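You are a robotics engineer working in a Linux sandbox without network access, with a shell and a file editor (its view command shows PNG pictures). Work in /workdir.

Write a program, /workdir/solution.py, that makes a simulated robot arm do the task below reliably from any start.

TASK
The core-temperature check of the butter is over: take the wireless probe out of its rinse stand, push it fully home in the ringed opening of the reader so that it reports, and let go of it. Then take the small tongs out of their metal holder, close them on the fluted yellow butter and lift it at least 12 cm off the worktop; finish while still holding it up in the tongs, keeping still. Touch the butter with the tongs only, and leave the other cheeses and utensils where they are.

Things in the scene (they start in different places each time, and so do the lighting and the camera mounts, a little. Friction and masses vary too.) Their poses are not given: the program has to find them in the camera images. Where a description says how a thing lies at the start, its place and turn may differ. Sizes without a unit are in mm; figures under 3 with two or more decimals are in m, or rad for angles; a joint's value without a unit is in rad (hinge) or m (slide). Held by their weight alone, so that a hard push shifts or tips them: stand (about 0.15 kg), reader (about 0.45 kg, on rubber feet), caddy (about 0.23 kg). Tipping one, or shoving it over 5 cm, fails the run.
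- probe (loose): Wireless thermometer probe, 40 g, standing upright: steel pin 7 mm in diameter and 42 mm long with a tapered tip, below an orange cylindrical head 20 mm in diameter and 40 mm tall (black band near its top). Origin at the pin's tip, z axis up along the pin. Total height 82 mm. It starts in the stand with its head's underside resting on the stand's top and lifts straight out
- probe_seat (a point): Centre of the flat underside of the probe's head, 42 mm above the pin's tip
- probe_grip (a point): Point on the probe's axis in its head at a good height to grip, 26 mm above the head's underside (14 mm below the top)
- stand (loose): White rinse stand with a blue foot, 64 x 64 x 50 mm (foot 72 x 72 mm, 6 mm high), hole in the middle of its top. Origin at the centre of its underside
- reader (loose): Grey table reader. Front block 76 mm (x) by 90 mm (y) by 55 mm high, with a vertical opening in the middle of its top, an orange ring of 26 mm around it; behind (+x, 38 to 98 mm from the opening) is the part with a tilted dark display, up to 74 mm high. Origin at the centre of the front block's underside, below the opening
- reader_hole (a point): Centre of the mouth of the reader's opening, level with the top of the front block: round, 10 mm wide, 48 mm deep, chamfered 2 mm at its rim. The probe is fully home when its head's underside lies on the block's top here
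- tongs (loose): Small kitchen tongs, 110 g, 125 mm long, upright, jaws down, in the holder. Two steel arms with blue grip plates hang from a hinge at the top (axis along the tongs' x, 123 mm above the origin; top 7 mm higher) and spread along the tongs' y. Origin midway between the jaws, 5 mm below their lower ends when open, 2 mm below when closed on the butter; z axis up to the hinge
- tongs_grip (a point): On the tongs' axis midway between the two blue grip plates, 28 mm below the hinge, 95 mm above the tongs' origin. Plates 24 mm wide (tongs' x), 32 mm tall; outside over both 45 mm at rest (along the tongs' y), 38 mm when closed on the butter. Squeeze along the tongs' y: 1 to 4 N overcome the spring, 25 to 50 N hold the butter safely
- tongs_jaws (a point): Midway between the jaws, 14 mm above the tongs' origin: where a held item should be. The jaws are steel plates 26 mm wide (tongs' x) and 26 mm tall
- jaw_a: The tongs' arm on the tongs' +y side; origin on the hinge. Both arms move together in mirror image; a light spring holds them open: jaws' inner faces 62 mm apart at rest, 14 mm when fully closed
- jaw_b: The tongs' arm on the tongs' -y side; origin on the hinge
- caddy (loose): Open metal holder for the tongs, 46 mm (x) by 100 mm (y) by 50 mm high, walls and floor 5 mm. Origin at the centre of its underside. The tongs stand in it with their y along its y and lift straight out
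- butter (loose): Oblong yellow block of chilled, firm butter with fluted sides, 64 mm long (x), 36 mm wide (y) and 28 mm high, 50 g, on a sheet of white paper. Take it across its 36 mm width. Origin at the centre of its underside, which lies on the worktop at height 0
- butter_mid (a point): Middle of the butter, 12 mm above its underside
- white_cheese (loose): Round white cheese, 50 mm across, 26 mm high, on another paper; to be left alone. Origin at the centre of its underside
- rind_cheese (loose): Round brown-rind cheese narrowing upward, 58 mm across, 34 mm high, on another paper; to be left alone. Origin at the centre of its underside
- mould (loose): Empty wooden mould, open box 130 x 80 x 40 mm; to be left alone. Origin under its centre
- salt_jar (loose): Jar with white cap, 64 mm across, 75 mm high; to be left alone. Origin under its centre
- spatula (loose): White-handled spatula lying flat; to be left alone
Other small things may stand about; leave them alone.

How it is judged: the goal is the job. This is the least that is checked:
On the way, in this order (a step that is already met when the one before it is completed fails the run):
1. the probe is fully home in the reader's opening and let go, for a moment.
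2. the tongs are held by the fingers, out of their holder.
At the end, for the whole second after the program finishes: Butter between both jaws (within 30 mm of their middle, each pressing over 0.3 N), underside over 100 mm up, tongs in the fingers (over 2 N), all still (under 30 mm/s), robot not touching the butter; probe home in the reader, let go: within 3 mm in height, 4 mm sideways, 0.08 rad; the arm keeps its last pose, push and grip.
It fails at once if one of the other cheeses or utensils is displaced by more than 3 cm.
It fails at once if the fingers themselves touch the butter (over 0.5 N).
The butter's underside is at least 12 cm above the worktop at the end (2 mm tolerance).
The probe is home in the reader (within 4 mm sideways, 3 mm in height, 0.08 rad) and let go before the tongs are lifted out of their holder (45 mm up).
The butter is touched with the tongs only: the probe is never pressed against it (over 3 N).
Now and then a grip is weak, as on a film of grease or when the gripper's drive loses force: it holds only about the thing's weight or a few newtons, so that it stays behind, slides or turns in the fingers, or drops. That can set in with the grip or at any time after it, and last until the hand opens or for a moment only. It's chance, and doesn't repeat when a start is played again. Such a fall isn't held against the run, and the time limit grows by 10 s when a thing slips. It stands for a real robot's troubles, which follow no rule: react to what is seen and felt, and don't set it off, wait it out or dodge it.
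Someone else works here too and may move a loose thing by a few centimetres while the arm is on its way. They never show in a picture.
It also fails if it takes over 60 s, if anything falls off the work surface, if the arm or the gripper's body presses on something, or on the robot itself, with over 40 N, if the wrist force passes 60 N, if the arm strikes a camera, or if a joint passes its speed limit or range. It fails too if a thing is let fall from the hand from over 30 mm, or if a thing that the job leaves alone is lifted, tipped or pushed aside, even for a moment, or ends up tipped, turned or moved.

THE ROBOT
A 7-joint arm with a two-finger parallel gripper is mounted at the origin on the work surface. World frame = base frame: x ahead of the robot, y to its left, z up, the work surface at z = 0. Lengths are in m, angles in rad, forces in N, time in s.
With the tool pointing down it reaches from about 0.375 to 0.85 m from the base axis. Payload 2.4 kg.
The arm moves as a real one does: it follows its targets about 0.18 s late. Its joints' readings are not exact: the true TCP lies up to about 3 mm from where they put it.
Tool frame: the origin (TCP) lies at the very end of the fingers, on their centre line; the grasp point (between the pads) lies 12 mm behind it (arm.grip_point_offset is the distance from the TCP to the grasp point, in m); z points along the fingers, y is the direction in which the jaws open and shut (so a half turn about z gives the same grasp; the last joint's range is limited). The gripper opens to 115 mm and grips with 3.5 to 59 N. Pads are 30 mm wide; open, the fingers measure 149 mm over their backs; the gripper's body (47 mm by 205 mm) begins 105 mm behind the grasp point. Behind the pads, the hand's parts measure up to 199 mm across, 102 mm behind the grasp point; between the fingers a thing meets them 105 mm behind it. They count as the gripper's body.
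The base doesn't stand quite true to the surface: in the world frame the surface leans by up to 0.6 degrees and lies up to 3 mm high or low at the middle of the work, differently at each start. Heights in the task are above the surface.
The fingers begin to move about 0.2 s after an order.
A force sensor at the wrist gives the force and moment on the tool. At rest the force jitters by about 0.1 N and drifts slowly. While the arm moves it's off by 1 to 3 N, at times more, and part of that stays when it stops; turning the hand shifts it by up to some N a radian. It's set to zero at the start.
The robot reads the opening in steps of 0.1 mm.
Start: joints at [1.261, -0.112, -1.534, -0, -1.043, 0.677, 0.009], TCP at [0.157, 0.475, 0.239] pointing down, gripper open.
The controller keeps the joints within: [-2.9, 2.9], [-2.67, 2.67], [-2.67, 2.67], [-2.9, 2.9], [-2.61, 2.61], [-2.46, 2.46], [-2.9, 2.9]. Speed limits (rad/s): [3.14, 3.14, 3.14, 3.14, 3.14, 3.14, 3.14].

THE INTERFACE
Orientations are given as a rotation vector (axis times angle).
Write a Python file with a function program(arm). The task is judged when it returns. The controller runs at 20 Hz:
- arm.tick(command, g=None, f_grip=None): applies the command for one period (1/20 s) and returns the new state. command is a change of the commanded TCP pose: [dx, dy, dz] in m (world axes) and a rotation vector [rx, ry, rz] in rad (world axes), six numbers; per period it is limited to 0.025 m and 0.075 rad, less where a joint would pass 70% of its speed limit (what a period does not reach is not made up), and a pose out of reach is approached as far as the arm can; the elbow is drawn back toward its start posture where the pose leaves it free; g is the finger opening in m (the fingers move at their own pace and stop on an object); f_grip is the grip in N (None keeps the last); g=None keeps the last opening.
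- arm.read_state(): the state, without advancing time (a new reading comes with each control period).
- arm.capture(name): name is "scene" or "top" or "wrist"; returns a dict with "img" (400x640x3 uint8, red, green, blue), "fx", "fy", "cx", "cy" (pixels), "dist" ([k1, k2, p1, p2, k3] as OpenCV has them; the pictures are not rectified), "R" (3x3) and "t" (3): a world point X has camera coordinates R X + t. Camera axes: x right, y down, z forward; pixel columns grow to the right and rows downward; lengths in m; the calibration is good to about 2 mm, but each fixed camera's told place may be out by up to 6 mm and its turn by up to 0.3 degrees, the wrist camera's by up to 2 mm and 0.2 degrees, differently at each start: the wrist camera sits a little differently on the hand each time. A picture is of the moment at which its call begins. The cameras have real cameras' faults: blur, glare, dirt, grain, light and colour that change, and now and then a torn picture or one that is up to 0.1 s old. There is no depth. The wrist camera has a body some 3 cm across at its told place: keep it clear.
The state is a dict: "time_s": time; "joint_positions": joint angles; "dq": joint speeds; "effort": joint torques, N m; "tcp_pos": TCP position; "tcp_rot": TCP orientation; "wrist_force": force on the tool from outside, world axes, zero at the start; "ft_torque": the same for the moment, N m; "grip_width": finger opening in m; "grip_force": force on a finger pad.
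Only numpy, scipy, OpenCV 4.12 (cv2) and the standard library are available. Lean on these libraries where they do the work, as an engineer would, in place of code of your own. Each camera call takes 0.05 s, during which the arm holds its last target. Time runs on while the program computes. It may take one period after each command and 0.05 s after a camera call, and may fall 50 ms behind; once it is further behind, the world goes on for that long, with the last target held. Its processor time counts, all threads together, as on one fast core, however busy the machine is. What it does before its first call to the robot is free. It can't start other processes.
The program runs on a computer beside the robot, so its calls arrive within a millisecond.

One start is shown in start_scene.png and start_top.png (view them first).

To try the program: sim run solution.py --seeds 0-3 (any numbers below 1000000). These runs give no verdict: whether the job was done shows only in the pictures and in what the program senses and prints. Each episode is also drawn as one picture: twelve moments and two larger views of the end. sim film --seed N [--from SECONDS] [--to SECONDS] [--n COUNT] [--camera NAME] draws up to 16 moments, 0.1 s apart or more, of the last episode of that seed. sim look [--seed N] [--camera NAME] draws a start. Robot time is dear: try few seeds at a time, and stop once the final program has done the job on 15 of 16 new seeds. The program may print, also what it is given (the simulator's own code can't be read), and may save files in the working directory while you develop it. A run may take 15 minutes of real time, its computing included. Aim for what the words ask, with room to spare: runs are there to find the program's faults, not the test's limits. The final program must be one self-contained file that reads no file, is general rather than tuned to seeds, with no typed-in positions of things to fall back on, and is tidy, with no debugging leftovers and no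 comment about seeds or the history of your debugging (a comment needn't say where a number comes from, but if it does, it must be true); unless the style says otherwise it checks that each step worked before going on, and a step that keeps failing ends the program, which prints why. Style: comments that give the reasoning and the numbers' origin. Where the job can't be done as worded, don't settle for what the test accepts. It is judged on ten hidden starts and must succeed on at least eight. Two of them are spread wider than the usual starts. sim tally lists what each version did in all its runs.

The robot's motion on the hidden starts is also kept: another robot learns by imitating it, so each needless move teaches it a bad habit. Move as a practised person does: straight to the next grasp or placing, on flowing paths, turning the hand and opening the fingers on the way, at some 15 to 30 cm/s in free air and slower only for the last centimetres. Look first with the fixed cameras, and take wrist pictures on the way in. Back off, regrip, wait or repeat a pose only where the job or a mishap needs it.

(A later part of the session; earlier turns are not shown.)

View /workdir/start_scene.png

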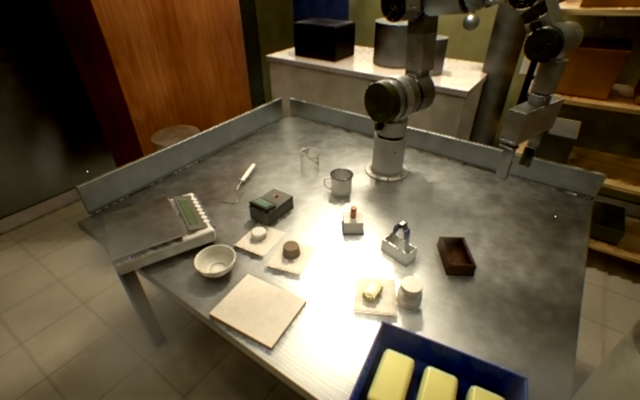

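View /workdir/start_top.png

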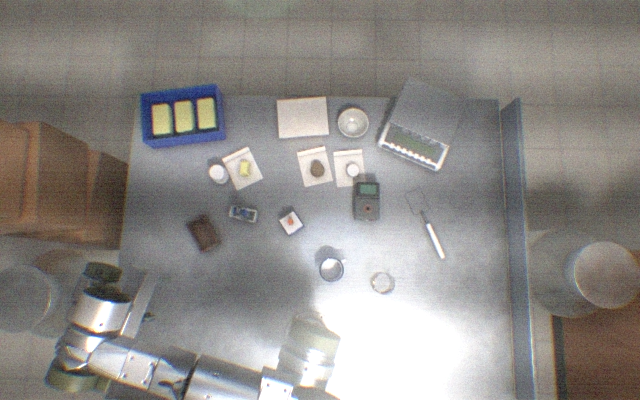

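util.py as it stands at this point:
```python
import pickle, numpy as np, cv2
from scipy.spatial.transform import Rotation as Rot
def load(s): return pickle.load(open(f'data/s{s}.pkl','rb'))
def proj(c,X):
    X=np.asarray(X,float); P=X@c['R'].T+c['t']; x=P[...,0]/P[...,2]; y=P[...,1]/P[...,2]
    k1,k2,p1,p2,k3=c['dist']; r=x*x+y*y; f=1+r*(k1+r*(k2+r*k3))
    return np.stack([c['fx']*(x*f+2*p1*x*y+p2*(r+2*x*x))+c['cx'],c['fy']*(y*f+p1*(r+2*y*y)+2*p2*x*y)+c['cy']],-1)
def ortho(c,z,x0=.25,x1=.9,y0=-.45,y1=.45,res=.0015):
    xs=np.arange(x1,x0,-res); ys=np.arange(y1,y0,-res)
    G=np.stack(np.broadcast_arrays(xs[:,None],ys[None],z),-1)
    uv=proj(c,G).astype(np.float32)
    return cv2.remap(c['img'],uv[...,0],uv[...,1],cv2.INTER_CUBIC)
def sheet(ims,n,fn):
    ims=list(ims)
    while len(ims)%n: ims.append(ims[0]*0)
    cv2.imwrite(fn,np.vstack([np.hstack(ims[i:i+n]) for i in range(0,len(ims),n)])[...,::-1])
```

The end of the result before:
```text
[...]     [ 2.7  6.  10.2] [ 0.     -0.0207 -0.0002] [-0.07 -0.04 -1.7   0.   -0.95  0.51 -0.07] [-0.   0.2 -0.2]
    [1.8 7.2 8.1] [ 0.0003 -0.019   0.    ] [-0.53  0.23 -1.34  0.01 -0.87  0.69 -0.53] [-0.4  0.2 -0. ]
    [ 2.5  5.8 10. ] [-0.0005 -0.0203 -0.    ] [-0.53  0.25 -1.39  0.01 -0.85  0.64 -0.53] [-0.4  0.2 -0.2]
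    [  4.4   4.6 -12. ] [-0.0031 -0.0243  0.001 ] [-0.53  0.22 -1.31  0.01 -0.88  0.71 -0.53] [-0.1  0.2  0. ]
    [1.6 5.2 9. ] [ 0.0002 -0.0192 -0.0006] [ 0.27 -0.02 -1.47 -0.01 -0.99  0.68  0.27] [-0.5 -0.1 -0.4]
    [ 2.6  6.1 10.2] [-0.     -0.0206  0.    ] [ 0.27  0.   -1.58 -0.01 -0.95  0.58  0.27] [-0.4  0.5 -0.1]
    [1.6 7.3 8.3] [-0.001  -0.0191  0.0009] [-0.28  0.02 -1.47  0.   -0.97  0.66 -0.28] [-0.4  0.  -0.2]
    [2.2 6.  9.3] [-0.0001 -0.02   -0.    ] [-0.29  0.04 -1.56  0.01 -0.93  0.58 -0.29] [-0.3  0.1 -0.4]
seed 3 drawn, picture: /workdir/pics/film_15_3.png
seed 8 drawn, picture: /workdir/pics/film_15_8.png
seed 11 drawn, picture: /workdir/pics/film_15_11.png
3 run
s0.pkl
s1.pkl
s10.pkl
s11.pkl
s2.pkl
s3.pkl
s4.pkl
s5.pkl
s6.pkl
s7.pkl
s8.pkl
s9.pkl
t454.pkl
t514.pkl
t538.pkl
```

```bash
cd /workdir; python3 -c "
from util import *
np.set_printoptions(precision=1,suppress=True,linewidth=150)
ims=[]
L=[pickle.load(open(f'data/t{k}.pkl','rb')) for k in (538,454,514)]
sheet([l[1][i][0]['img'] for i in range(4) for l in L],3,'pics/a.png')
sheet([l[1][i][0]['img'] for i in range(4,8) for l in L],3,'pics/b.png')
log=L[0][0]; off=np.array([.157,.475,.239])-log[0][0]
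for p,s in log[:110:2]+log[-28:]: print('%.2f'%s['time_s'],p*1000,(s['tcp_pos']-p-off)*1000,s['wrist_force'],'%.4f'%s['grip_width'])
"
```

View /workdir/pics/a.png

View /workdir/pics/b.png

```text
0.15 [155.1 468.1 229.4] [-2.  -5.6 -8.7] [-0.1  0.1  0.3] 0.1153
0.25 [158.6 462.5 229. ] [-5.7 -0.9 -9.4] [-0.4 -0.3 -1.4] 0.1153
0.35 [165.4 451.9 228.1] [-10.4   9.7  -5.6] [-0.8  0.3 -0.9] 0.1126
0.45 [175.1 436.5 226.8] [-14.4  20.1  -1.2] [-0.8  0.6 -0.4] 0.1019
0.55 [187.5 417.  225.2] [-18.6  27.1   0.6] [-0.3  0.7  0.1] 0.0897
0.65 [202.2 393.8 223.3] [-22.   33.8   2.1] [-0.1  0.5 -0.2] 0.0773
0.75 [218.9 367.3 221.2] [-25.5  39.9   3. ] [-0.4  0.4 -0.2] 0.0650
0.85 [237.5 338.  218.8] [-28.5  45.2   3.7] [-0.3  1.9 -1. ] 0.0606
0.95 [257.5 306.3 216.2] [-31.1  49.8   4.4] [-0.1  0.3 -0.7] 0.0600
1.05 [278.7 272.9 213.5] [-33.1  53.6   5. ] [-0.4  0.6 -1.8] 0.0600
1.15 [300.7 238.  210.6] [-34.7  56.7   5.4] [-0.6  0.3 -0.8] 0.0600
1.25 [323.4 202.2 207.7] [-35.8  58.9   5.7] [-0.4 -0.4  0. ] 0.0600
1.35 [346.3 165.9 204.7] [-36.5  60.4   5.9] [-0.4 -0.7  0.6] 0.0600
1.45 [369.3 129.6 201.8] [-36.9  60.9   5.9] [ 1.5 -0.5 -0.2] 0.0600
1.55 [391.9  93.8 198.8] [-38.8  59.5   7.1] [-0.5 -1.9  0.3] 0.0600
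1.65 [414.  59. 196.] [-40.   58.    4.5] [-1.2 -0.6 -0.8] 0.0600
1.75 [435.2  25.5 193.3] [-38.9  56.3   4. ] [ 0.8 -1.1  0.3] 0.0600
1.85 [455.2  -6.1 190.7] [-36.2  53.7   3.9] [ 0.1 -1.8 -0.4] 0.0600
1.95 [473.7 -35.4 188.3] [-34.6  49.9   3.5] [ 0.6 -2.2 -0.4] 0.0600
2.05 [490.5 -61.9 186.1] [-32.4  45.3   3. ] [-0.8 -0.6 -0.6] 0.0600
2.15 [505.2 -85.2 184.2] [-29.8  39.9   2.3] [-0.4 -0.7 -0.1] 0.0600
2.25 [ 517.6 -104.7  182.6] [-26.6  33.9   1.5] [ 0.7 -0.8 -0.3] 0.0600
2.35 [ 527.3 -120.   181.4] [-22.8  27.2   0.6] [ 0.7 -0.4 -0.6] 0.0600
2.45 [ 534.  -130.7  180.5] [-18.4  19.6  -0.3] [ 0.  -1.5 -0.3] 0.0600
2.55 [ 537.5 -136.3  180.1] [-13.5  11.3  -1.3] [-0.3 -1.6 -0.5] 0.0600
2.65 [ 538. -137.  180.] [-7.   3.9 -1.5] [ 0.8 -0.9 -1.3] 0.0600
2.75 [ 538. -137.  180.] [-3.1  0.5 -1.2] [ 0.2 -0.9 -0.8] 0.0600
2.85 [ 538. -137.  180.] [-1.4 -0.2 -0.7] [ 0.3 -0.7 -0.5] 0.0600
3.00 [ 538.  -137.   178.6] [-0.3 -0.4  1.1] [-0.2 -0.7 -0.6] 0.0600
3.10 [ 538.  -137.   169.1] [-0.  -0.6 10.3] [-0.4 -0.8 -0.5] 0.0600
3.20 [ 538.  -137.   153.7] [ 2.  -1.3 23.6] [ 0.  -0.8  0.9] 0.0600
3.30 [ 538.  -137.   136.3] [ 2.6 -1.4 28.9] [ 0.6 -0.9  0.1] 0.0600
3.40 [ 538.  -137.   120.9] [ 0.2 -0.9 26.2] [-0.5 -0.9 -1. ] 0.0600
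3.50 [ 538.  -137.   111.4] [-0.4 -0.6 18.9] [-0.3 -0.8 -1. ] 0.0600
3.60 [ 538. -137.  110.] [-1.1 -0.5  7.4] [-0.4 -0.6 -1.3] 0.0600
3.70 [ 538. -137.  110.] [-1.1 -0.5  1.4] [-0.2 -0.6 -1.4] 0.0600
3.80 [ 538. -137.  110.] [ 0.4 -0.9  0.7] [ 0.2 -0.5 -0.6] 0.0600
3.95 [ 537.1 -138.1  110.3] [1.5 0.1 0. ] [ 0.  -0.6 -0.6] 0.0600
4.05 [ 530.3 -146.5  112.1] [ 8.   8.1 -2.3] [ 0.1 -0.  -0. ] 0.0600
4.15 [ 517.9 -161.9  115.6] [16.7 18.6 -7.6] [ 1.5  0.1 -1.7] 0.0573
4.25 [ 501.2 -182.6  120.3] [23.6 28.3 -9.9] [ 0.6  0.1 -1. ] 0.0466
4.35 [ 481.4 -207.2  125.8] [30.9 35.3 -9.9] [ 0.6 -0.7 -0.9] 0.0344
4.45 [ 459.7 -234.2  131.9] [ 35.4  40.3 -10.7] [-0.2 -0.1 -0.1] 0.0230
4.55 [ 437.3 -261.8  138.1] [ 37.8  42.8 -11. ] [ 0.2  0.6 -0.4] 0.0204
4.65 [ 415.6 -288.8  144.2] [ 38.6  42.4 -10.8] [ 0.2 -0.4 -0.3] 0.0200
4.75 [ 395.8 -313.4  149.7] [ 37.8  39.1 -10.1] [ 0.4 -0.7 -0.7] 0.0200
4.85 [ 379.1 -334.1  154.4] [33.5 33.9 -9.1] [-0.3 -0.4 -1.4] 0.0200
4.95 [ 366.7 -349.5  157.9] [ 24.8  28.1 -10.3] [-1.7 -0.6 -1.2] 0.0200
5.05 [ 359.9 -357.9  159.7] [15.8 18.3 -8.8] [-0.4 -1.7 -1. ] 0.0200
5.15 [ 359. -359.  160.] [ 6.3  6.4 -5.5] [-0.6 -1.7 -0.5] 0.0200
5.25 [ 359. -359.  160.] [ 1.6  1.3 -2.9] [-0.4 -1.2 -0.5] 0.0200
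5.35 [ 359. -359.  160.] [ 1.  -0.2 -1.1] [ 0.2 -0.6 -0.6] 0.0200
5.50 [ 359.  -359.   158.9] [ 0.9 -0.5  1. ] [-0.1 -0.7 -0.8] 0.0200
5.60 [ 359.  -359.   151.4] [ 0.9 -0.6  8.6] [ 0.  -0.7 -0.6] 0.0200
5.70 [ 359. -359.  140.] [ 0.8 -0.9 18.5] [-0.2 -0.3  0.9] 0.0200
11.65 [652. -59. 200.] [-0.5  0.1 -1.5] [ 0.1 -0.8 -0.5] 0.0440
11.75 [652.  -59.  198.8] [-0.1 -0.1  0.4] [-0.2 -0.8 -0.9] 0.0440
11.80 [652.  -59.  195.6] [-0.1 -0.1  3.7] [-0.3 -0.5 -0.8] 0.0440
11.85 [652.  -59.  190.6] [ 0.  -0.3  8.7] [-0.3 -0.7 -0.9] 0.0440
11.90 [652.  -59.  184.4] [ 0.5 -0.4 14.7] [-0.1 -0.7 -0.3] 0.0440
11.95 [652.  -59.  177.4] [ 1.5 -0.7 20.6] [ 0.2 -0.4  0.3] 0.0440
12.00 [652. -59. 170.] [ 2.7 -0.9 24.5] [ 0.7 -0.4  0.7] 0.0440
12.05 [652.  -59.  162.6] [ 2.4 -0.9 25.6] [ 0.3 -0.9 -0. ] 0.0440
12.10 [652.  -59.  155.6] [ 1.2 -0.9 24.6] [-0.3 -0.9 -0.1] 0.0440
12.15 [652.  -59.  149.4] [ 0.2 -0.8 22.5] [-0.2 -0.8 -0.5] 0.0440
12.20 [652.  -59.  144.4] [-0.3 -0.7 19.6] [-0.5 -0.9 -0.8] 0.0440
12.25 [652.  -59.  141.2] [-0.5 -0.7 15.9] [-0.1 -0.6 -0.3] 0.0440
12.30 [652. -59. 140.] [-0.7 -0.7 11. ] [-0.5 -0.6 -0.7] 0.0440
12.35 [652. -59. 140.] [-0.9 -0.8  6.1] [ 0.1 -0.5 -1.3] 0.0440
12.40 [652. -59. 140.] [-1.  -0.7  2.8] [-0.  -0.6 -1. ] 0.0440
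12.45 [652. -59. 140.] [-0.9 -0.8  1. ] [-0.1 -0.8 -1.3] 0.0440
12.50 [652. -59. 140.] [-0.3 -0.8  0.5] [-0.  -0.7 -0.8] 0.0440
12.55 [652. -59. 140.] [ 0.3 -0.9  0.6] [-0.1 -0.8 -0.5] 0.0440
12.60 [652. -59. 140.] [ 0.7 -0.9  0.6] [ 0.1 -0.6 -0.3] 0.0440
12.65 [652. -59. 140.] [ 0.7 -0.9  0.4] [ 0.  -0.7 -0.7] 0.0440
12.70 [652. -59. 140.] [ 0.5 -0.9  0.1] [-0.2 -0.6 -0.8] 0.0440
12.75 [652. -59. 140.] [ 0.5 -0.9  0. ] [-0.1 -0.9 -0.7] 0.0440
12.80 [652. -59. 140.] [ 0.6 -0.9  0. ] [-0.  -0.6 -0.7] 0.0440
12.85 [652. -59. 140.] [ 0.6 -0.9  0. ] [-0.  -0.8 -0.8] 0.0440
12.90 [652. -59. 140.] [ 0.6 -0.9 -0.1] [-0.  -0.5 -0.8] 0.0440
12.95 [652. -59. 140.] [ 0.6 -0.9 -0.1] [-0.  -0.6 -0.9] 0.0440
13.00 [652. -59. 140.] [ 0.6 -0.9 -0.1] [-0.  -0.6 -0.7] 0.0440
13.05 [652. -59. 140.] [ 0.6 -0.9 -0.1] [-0.  -0.6 -0.7] 0.0440
```

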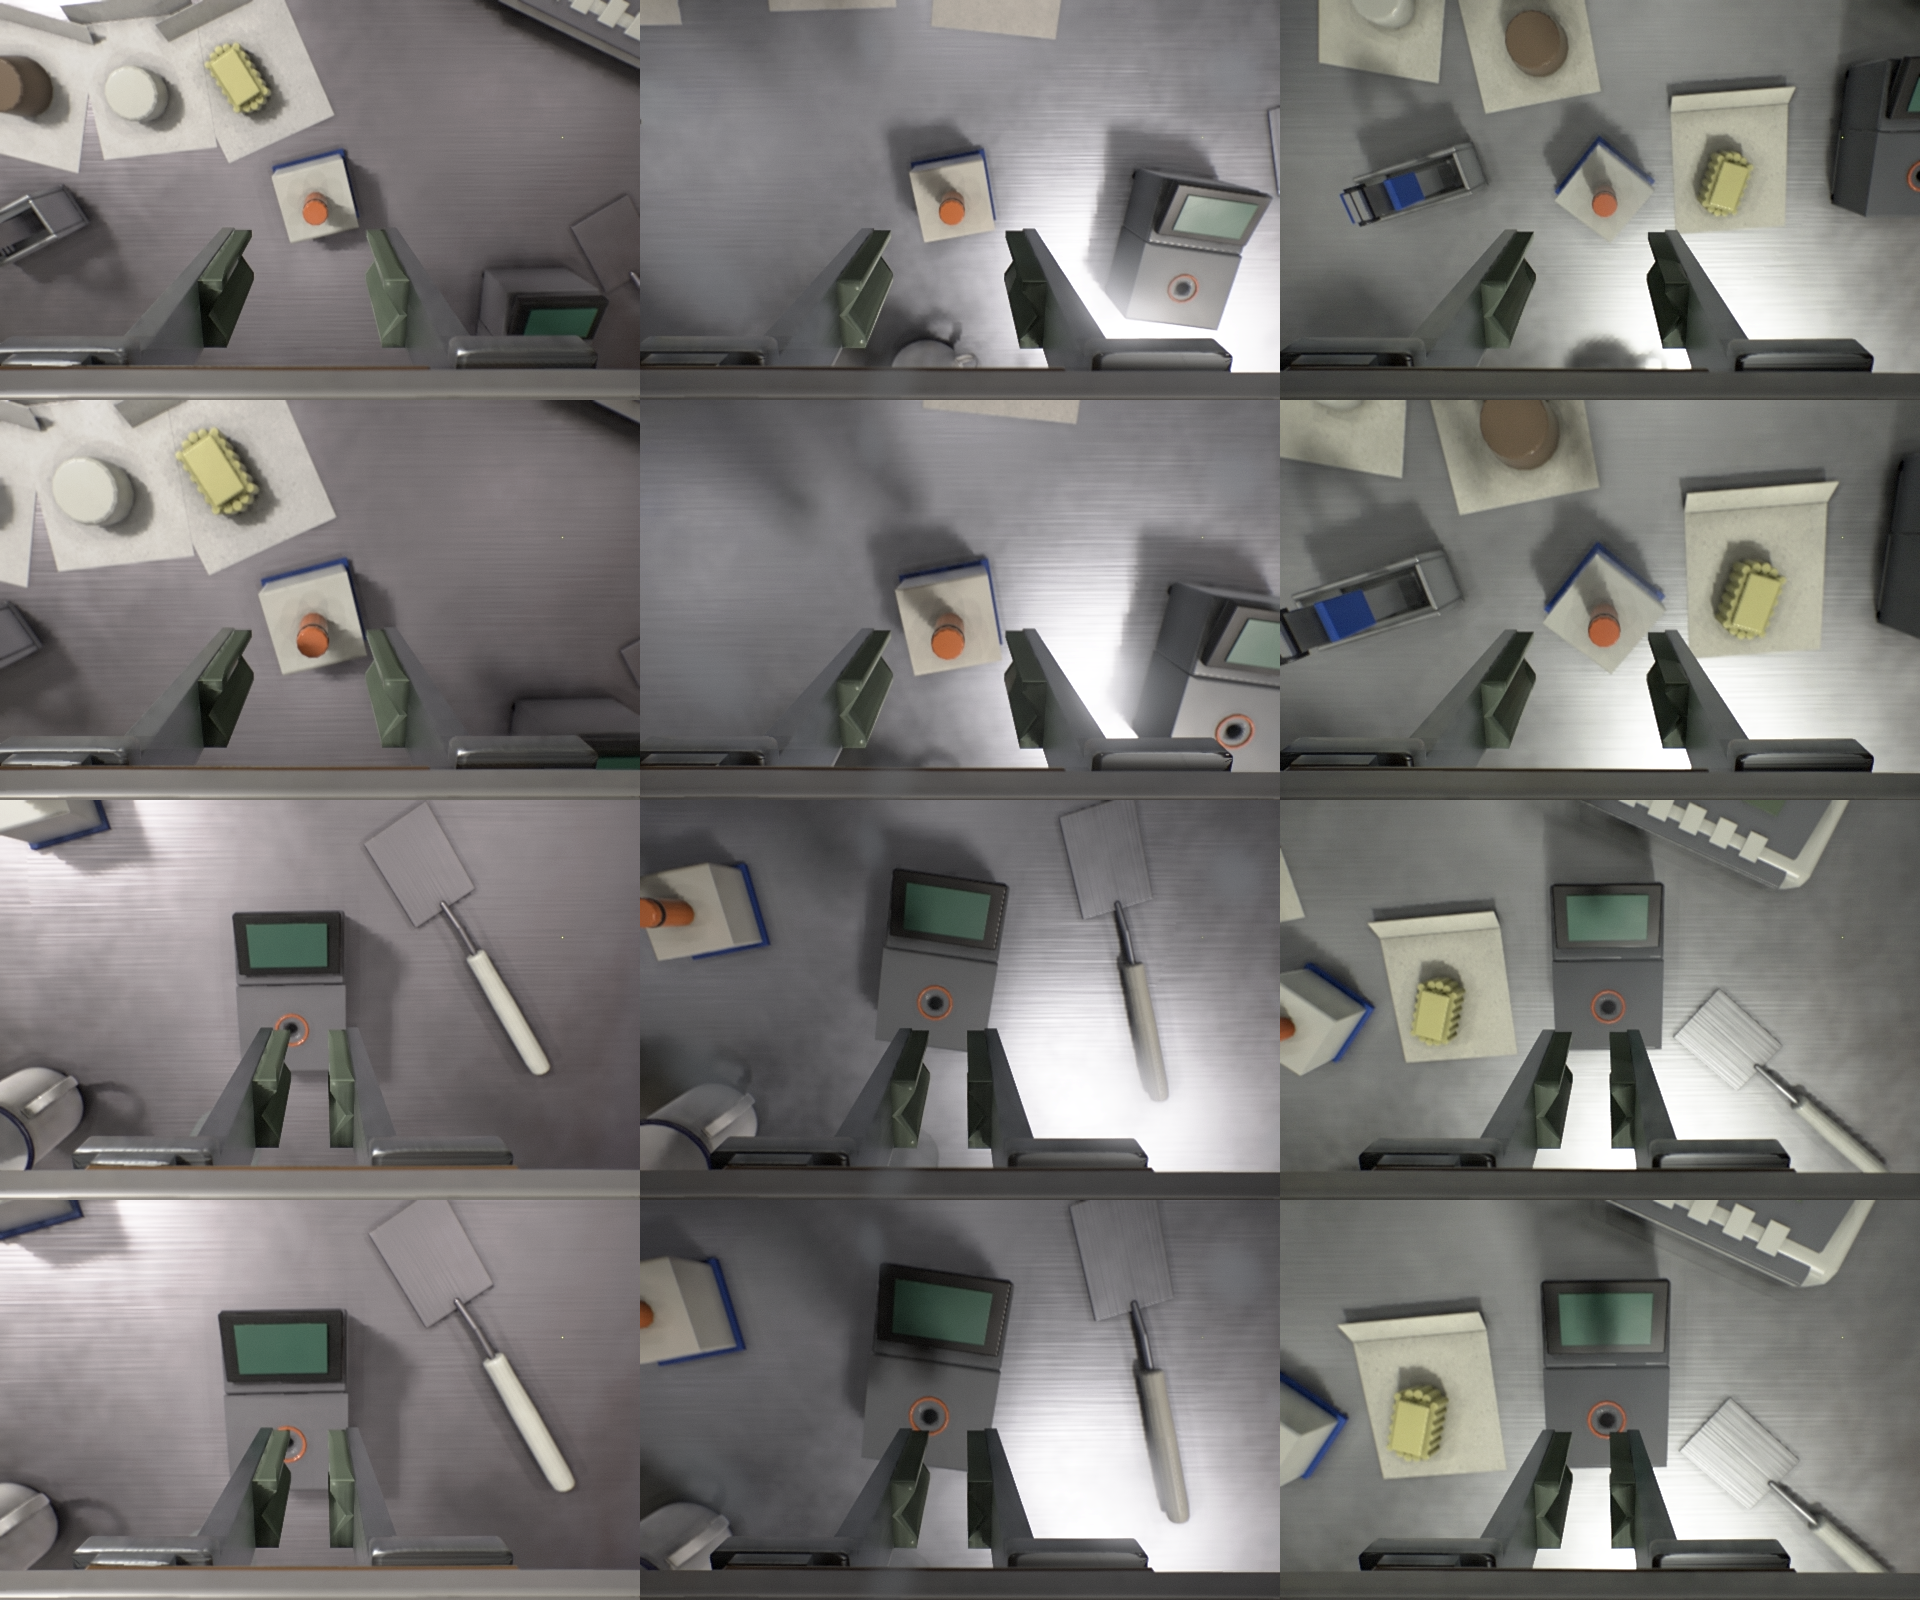

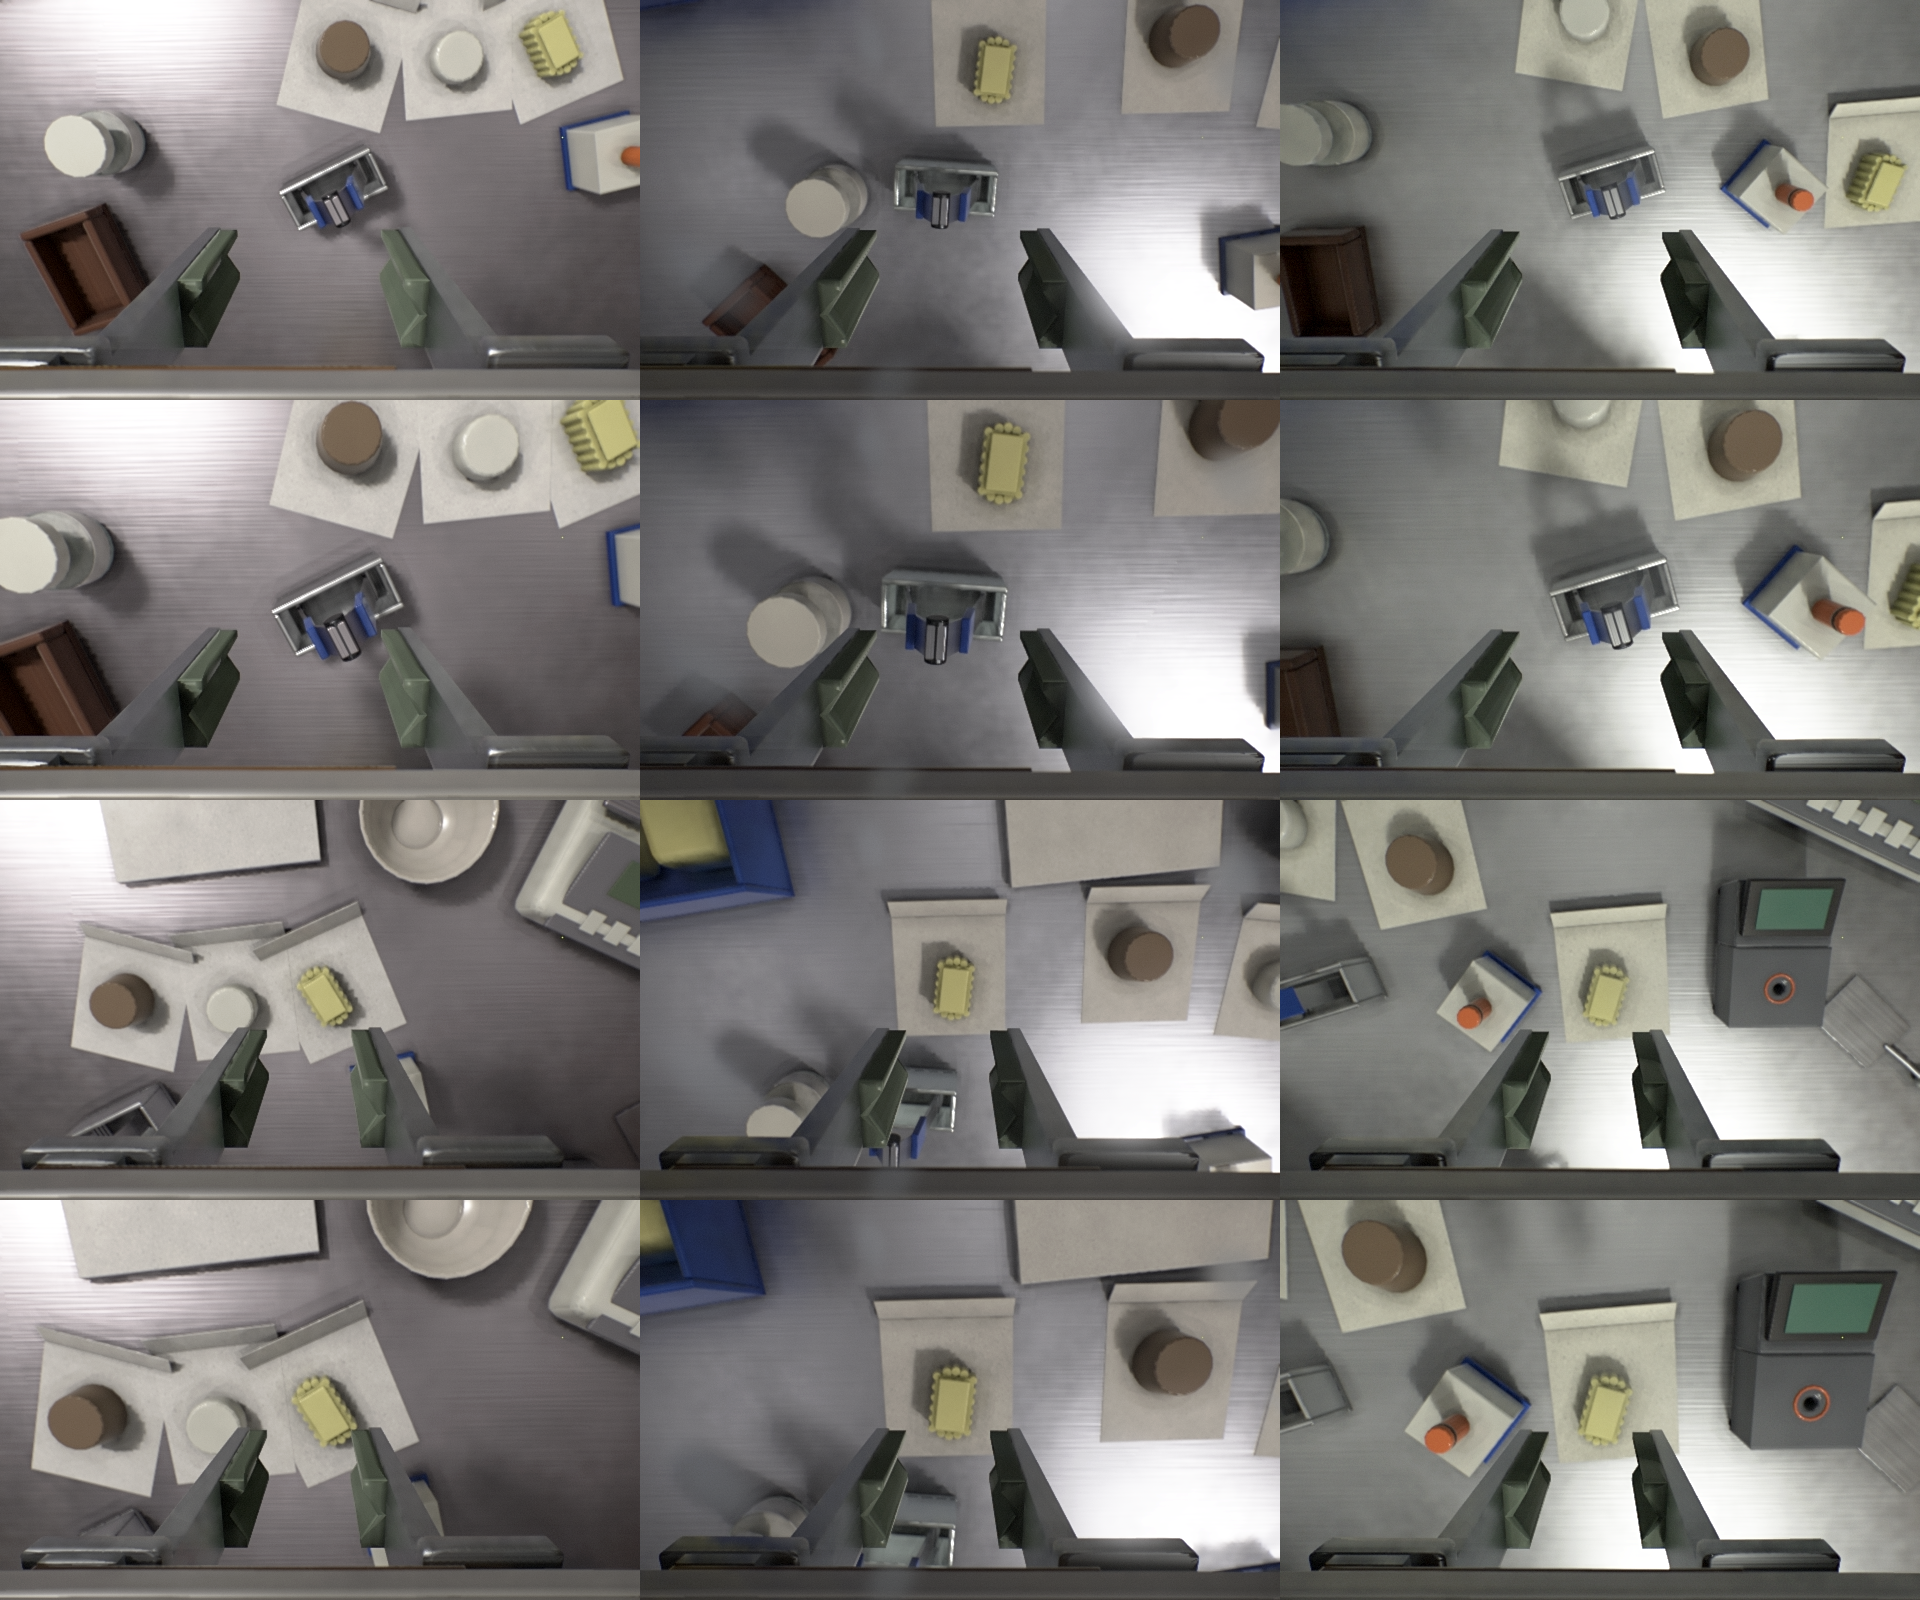

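```bash
cd /workdir; python3 -c "
from util import *
L=[pickle.load(open(f'data/t{k}.pkl','rb')) for k in (538,454,514)]
z=lambda im,x,y:cv2.resize(im[y-75:y+75,x-75:x+75],None,fx=4,fy=4,interpolation=cv2.INTER_CUBIC)
sheet([z(l[1][5][0]['img'],325,220) for l in L]+[z(L[2][1][0][0]['img'],125,190),z(L[1][1][1][0]['img'],220,290),z(L[1][1][1][0]['img'],310,230)],3,'pics/a.png')
"
```

View /workdir/pics/a.png

View /workdir/pics/film_15_11.png

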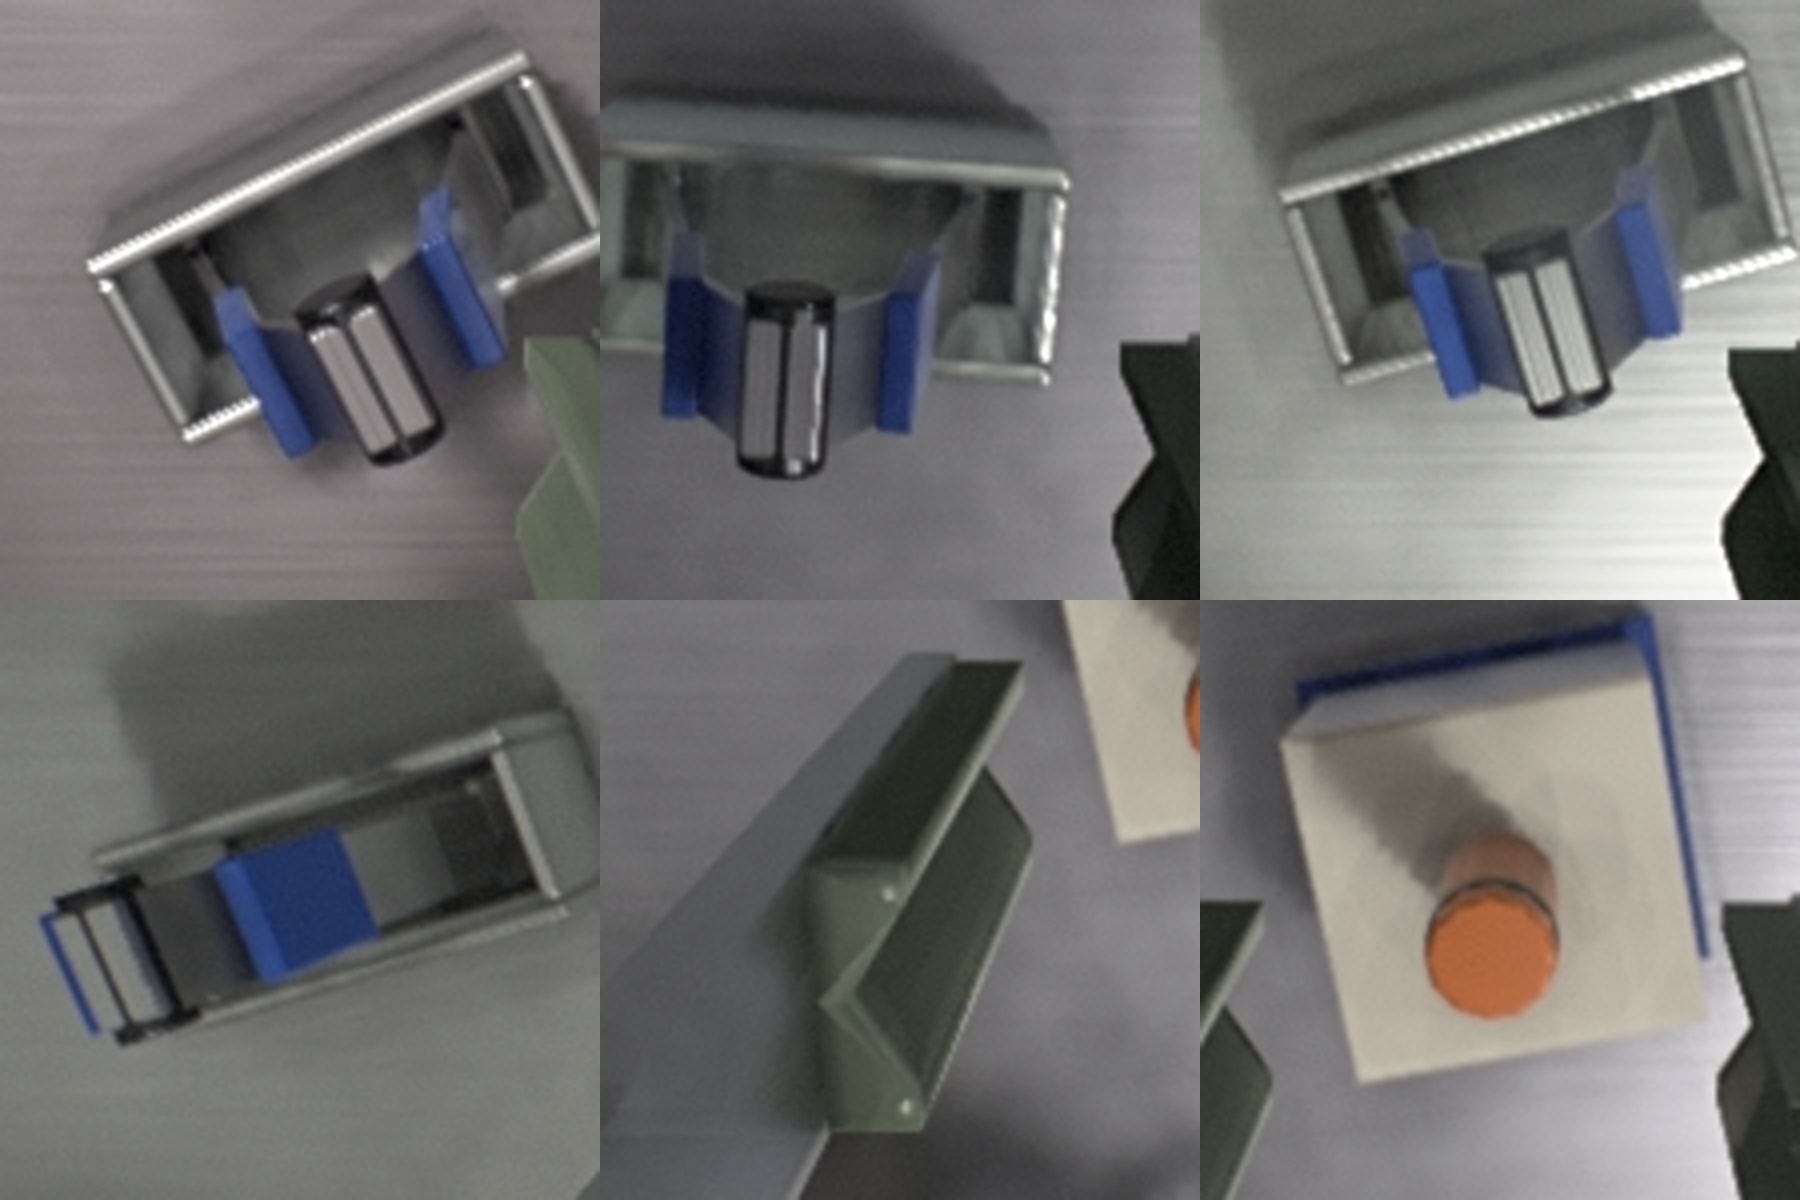

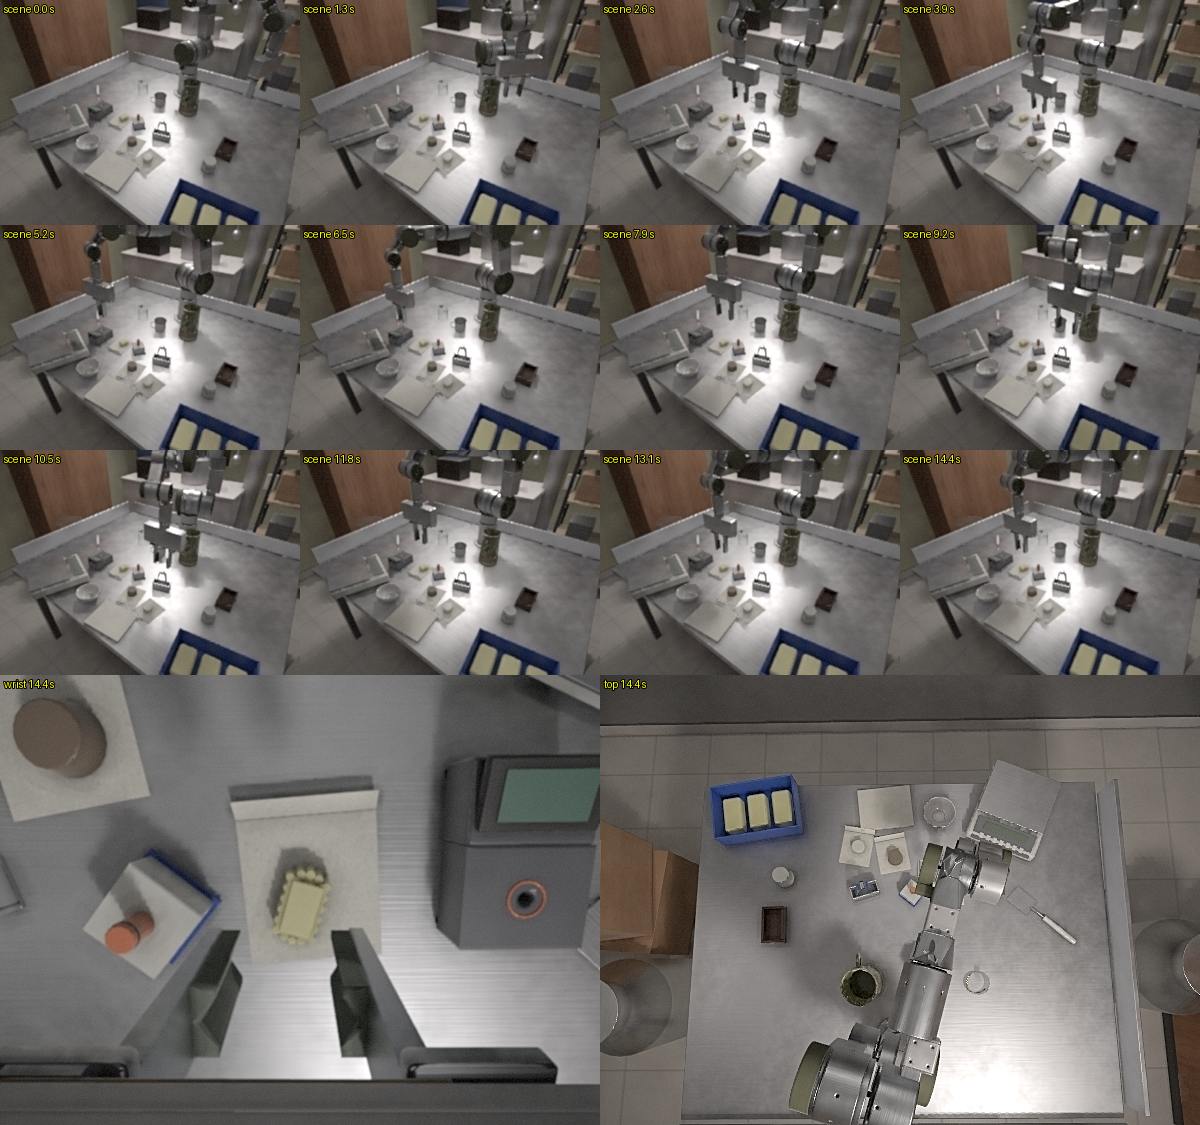

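```bash
cd /workdir; cat > vis.py <<'E'
import cv2, numpy as np
from collections import namedtuple
from scipy.spatial.transform import Rotation as Rot
cv2.setNumThreads(1)
Fix = namedtuple("Fix", "pos yaw score")
class Picture:
    def __init__(self, shot):
        self.img = shot["img"]; self.R=np.asarray(shot["R"]); self.t=np.asarray(shot["t"])
        self.K = np.array([[shot["fx"],0,shot["cx"]],[0,shot["fy"],shot["cy"]],[0,0,1]]); self.dist=np.asarray(shot["dist"],float)
        self.eye = -self.R.T@self.t
        px = self.img[80:340:6,120:520:6].reshape(-1,3).astype(np.float32); px=px[(px.max(1)<245)&(px.min(1)>20)]
        self.gain = np.median(px.mean(1,keepdims=True)/px,0) if len(px)>50 else np.ones(3,np.float32)
    def plan(self, corner, cell, shape):
        H = np.c_[self.R[:,1]*cell,self.R[:,0]*cell,self.R@corner+self.t]
        u,v = cv2.initUndistortRectifyMap(self.K,self.dist,np.linalg.inv(H),np.eye(3),shape[::-1],cv2.CV_32FC1)
        return cv2.remap(self.img,u,v,cv2.INTER_LINEAR)
    def tint(self, colour, corner, cell, shape):
        im = self.plan(corner,cell,shape).astype(np.float32)
        r,g,b = cv2.split(im*(1+(self.gain-1)*np.clip((255-im)/30,0,1)))
        d={'orange':lambda:r-np.maximum(g,b),'yellow':lambda:np.minimum(r,g)-b-np.maximum(r-g,0),'blue':lambda:b-np.maximum(r,g),'green':lambda:g-r-np.maximum(r-b,0)-np.maximum(b-g,0)}[colour]()
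        return np.maximum(d,0)/(np.maximum(np.maximum(r,g),b)+40)
E
python3 -c "
from util import *
from vis import *
L=[pickle.load(open(f'data/t{k}.pkl','rb')) for k in (538,454,514)]
ims=[]
for i,col,key,z,dx in ((5,'blue','blue',.113,0),(7,'yellow','yellow',.028,0),(2,'orange','green',.055,-.068),(1,'orange','orange',.09,0)):
  for l in L:
    p=Picture(l[1][i][0]); c=l[2][key]+[-.04+dx,-.04,z]
    ims+= [p.plan(c,.00025,(320,320)), np.dstack([np.clip(p.tint(col,c,.00025,(320,320))*500,0,255).astype(np.uint8)]*3)]
sheet(ims,6,'pics/a.png')
"
```

View /workdir/pics/a.png

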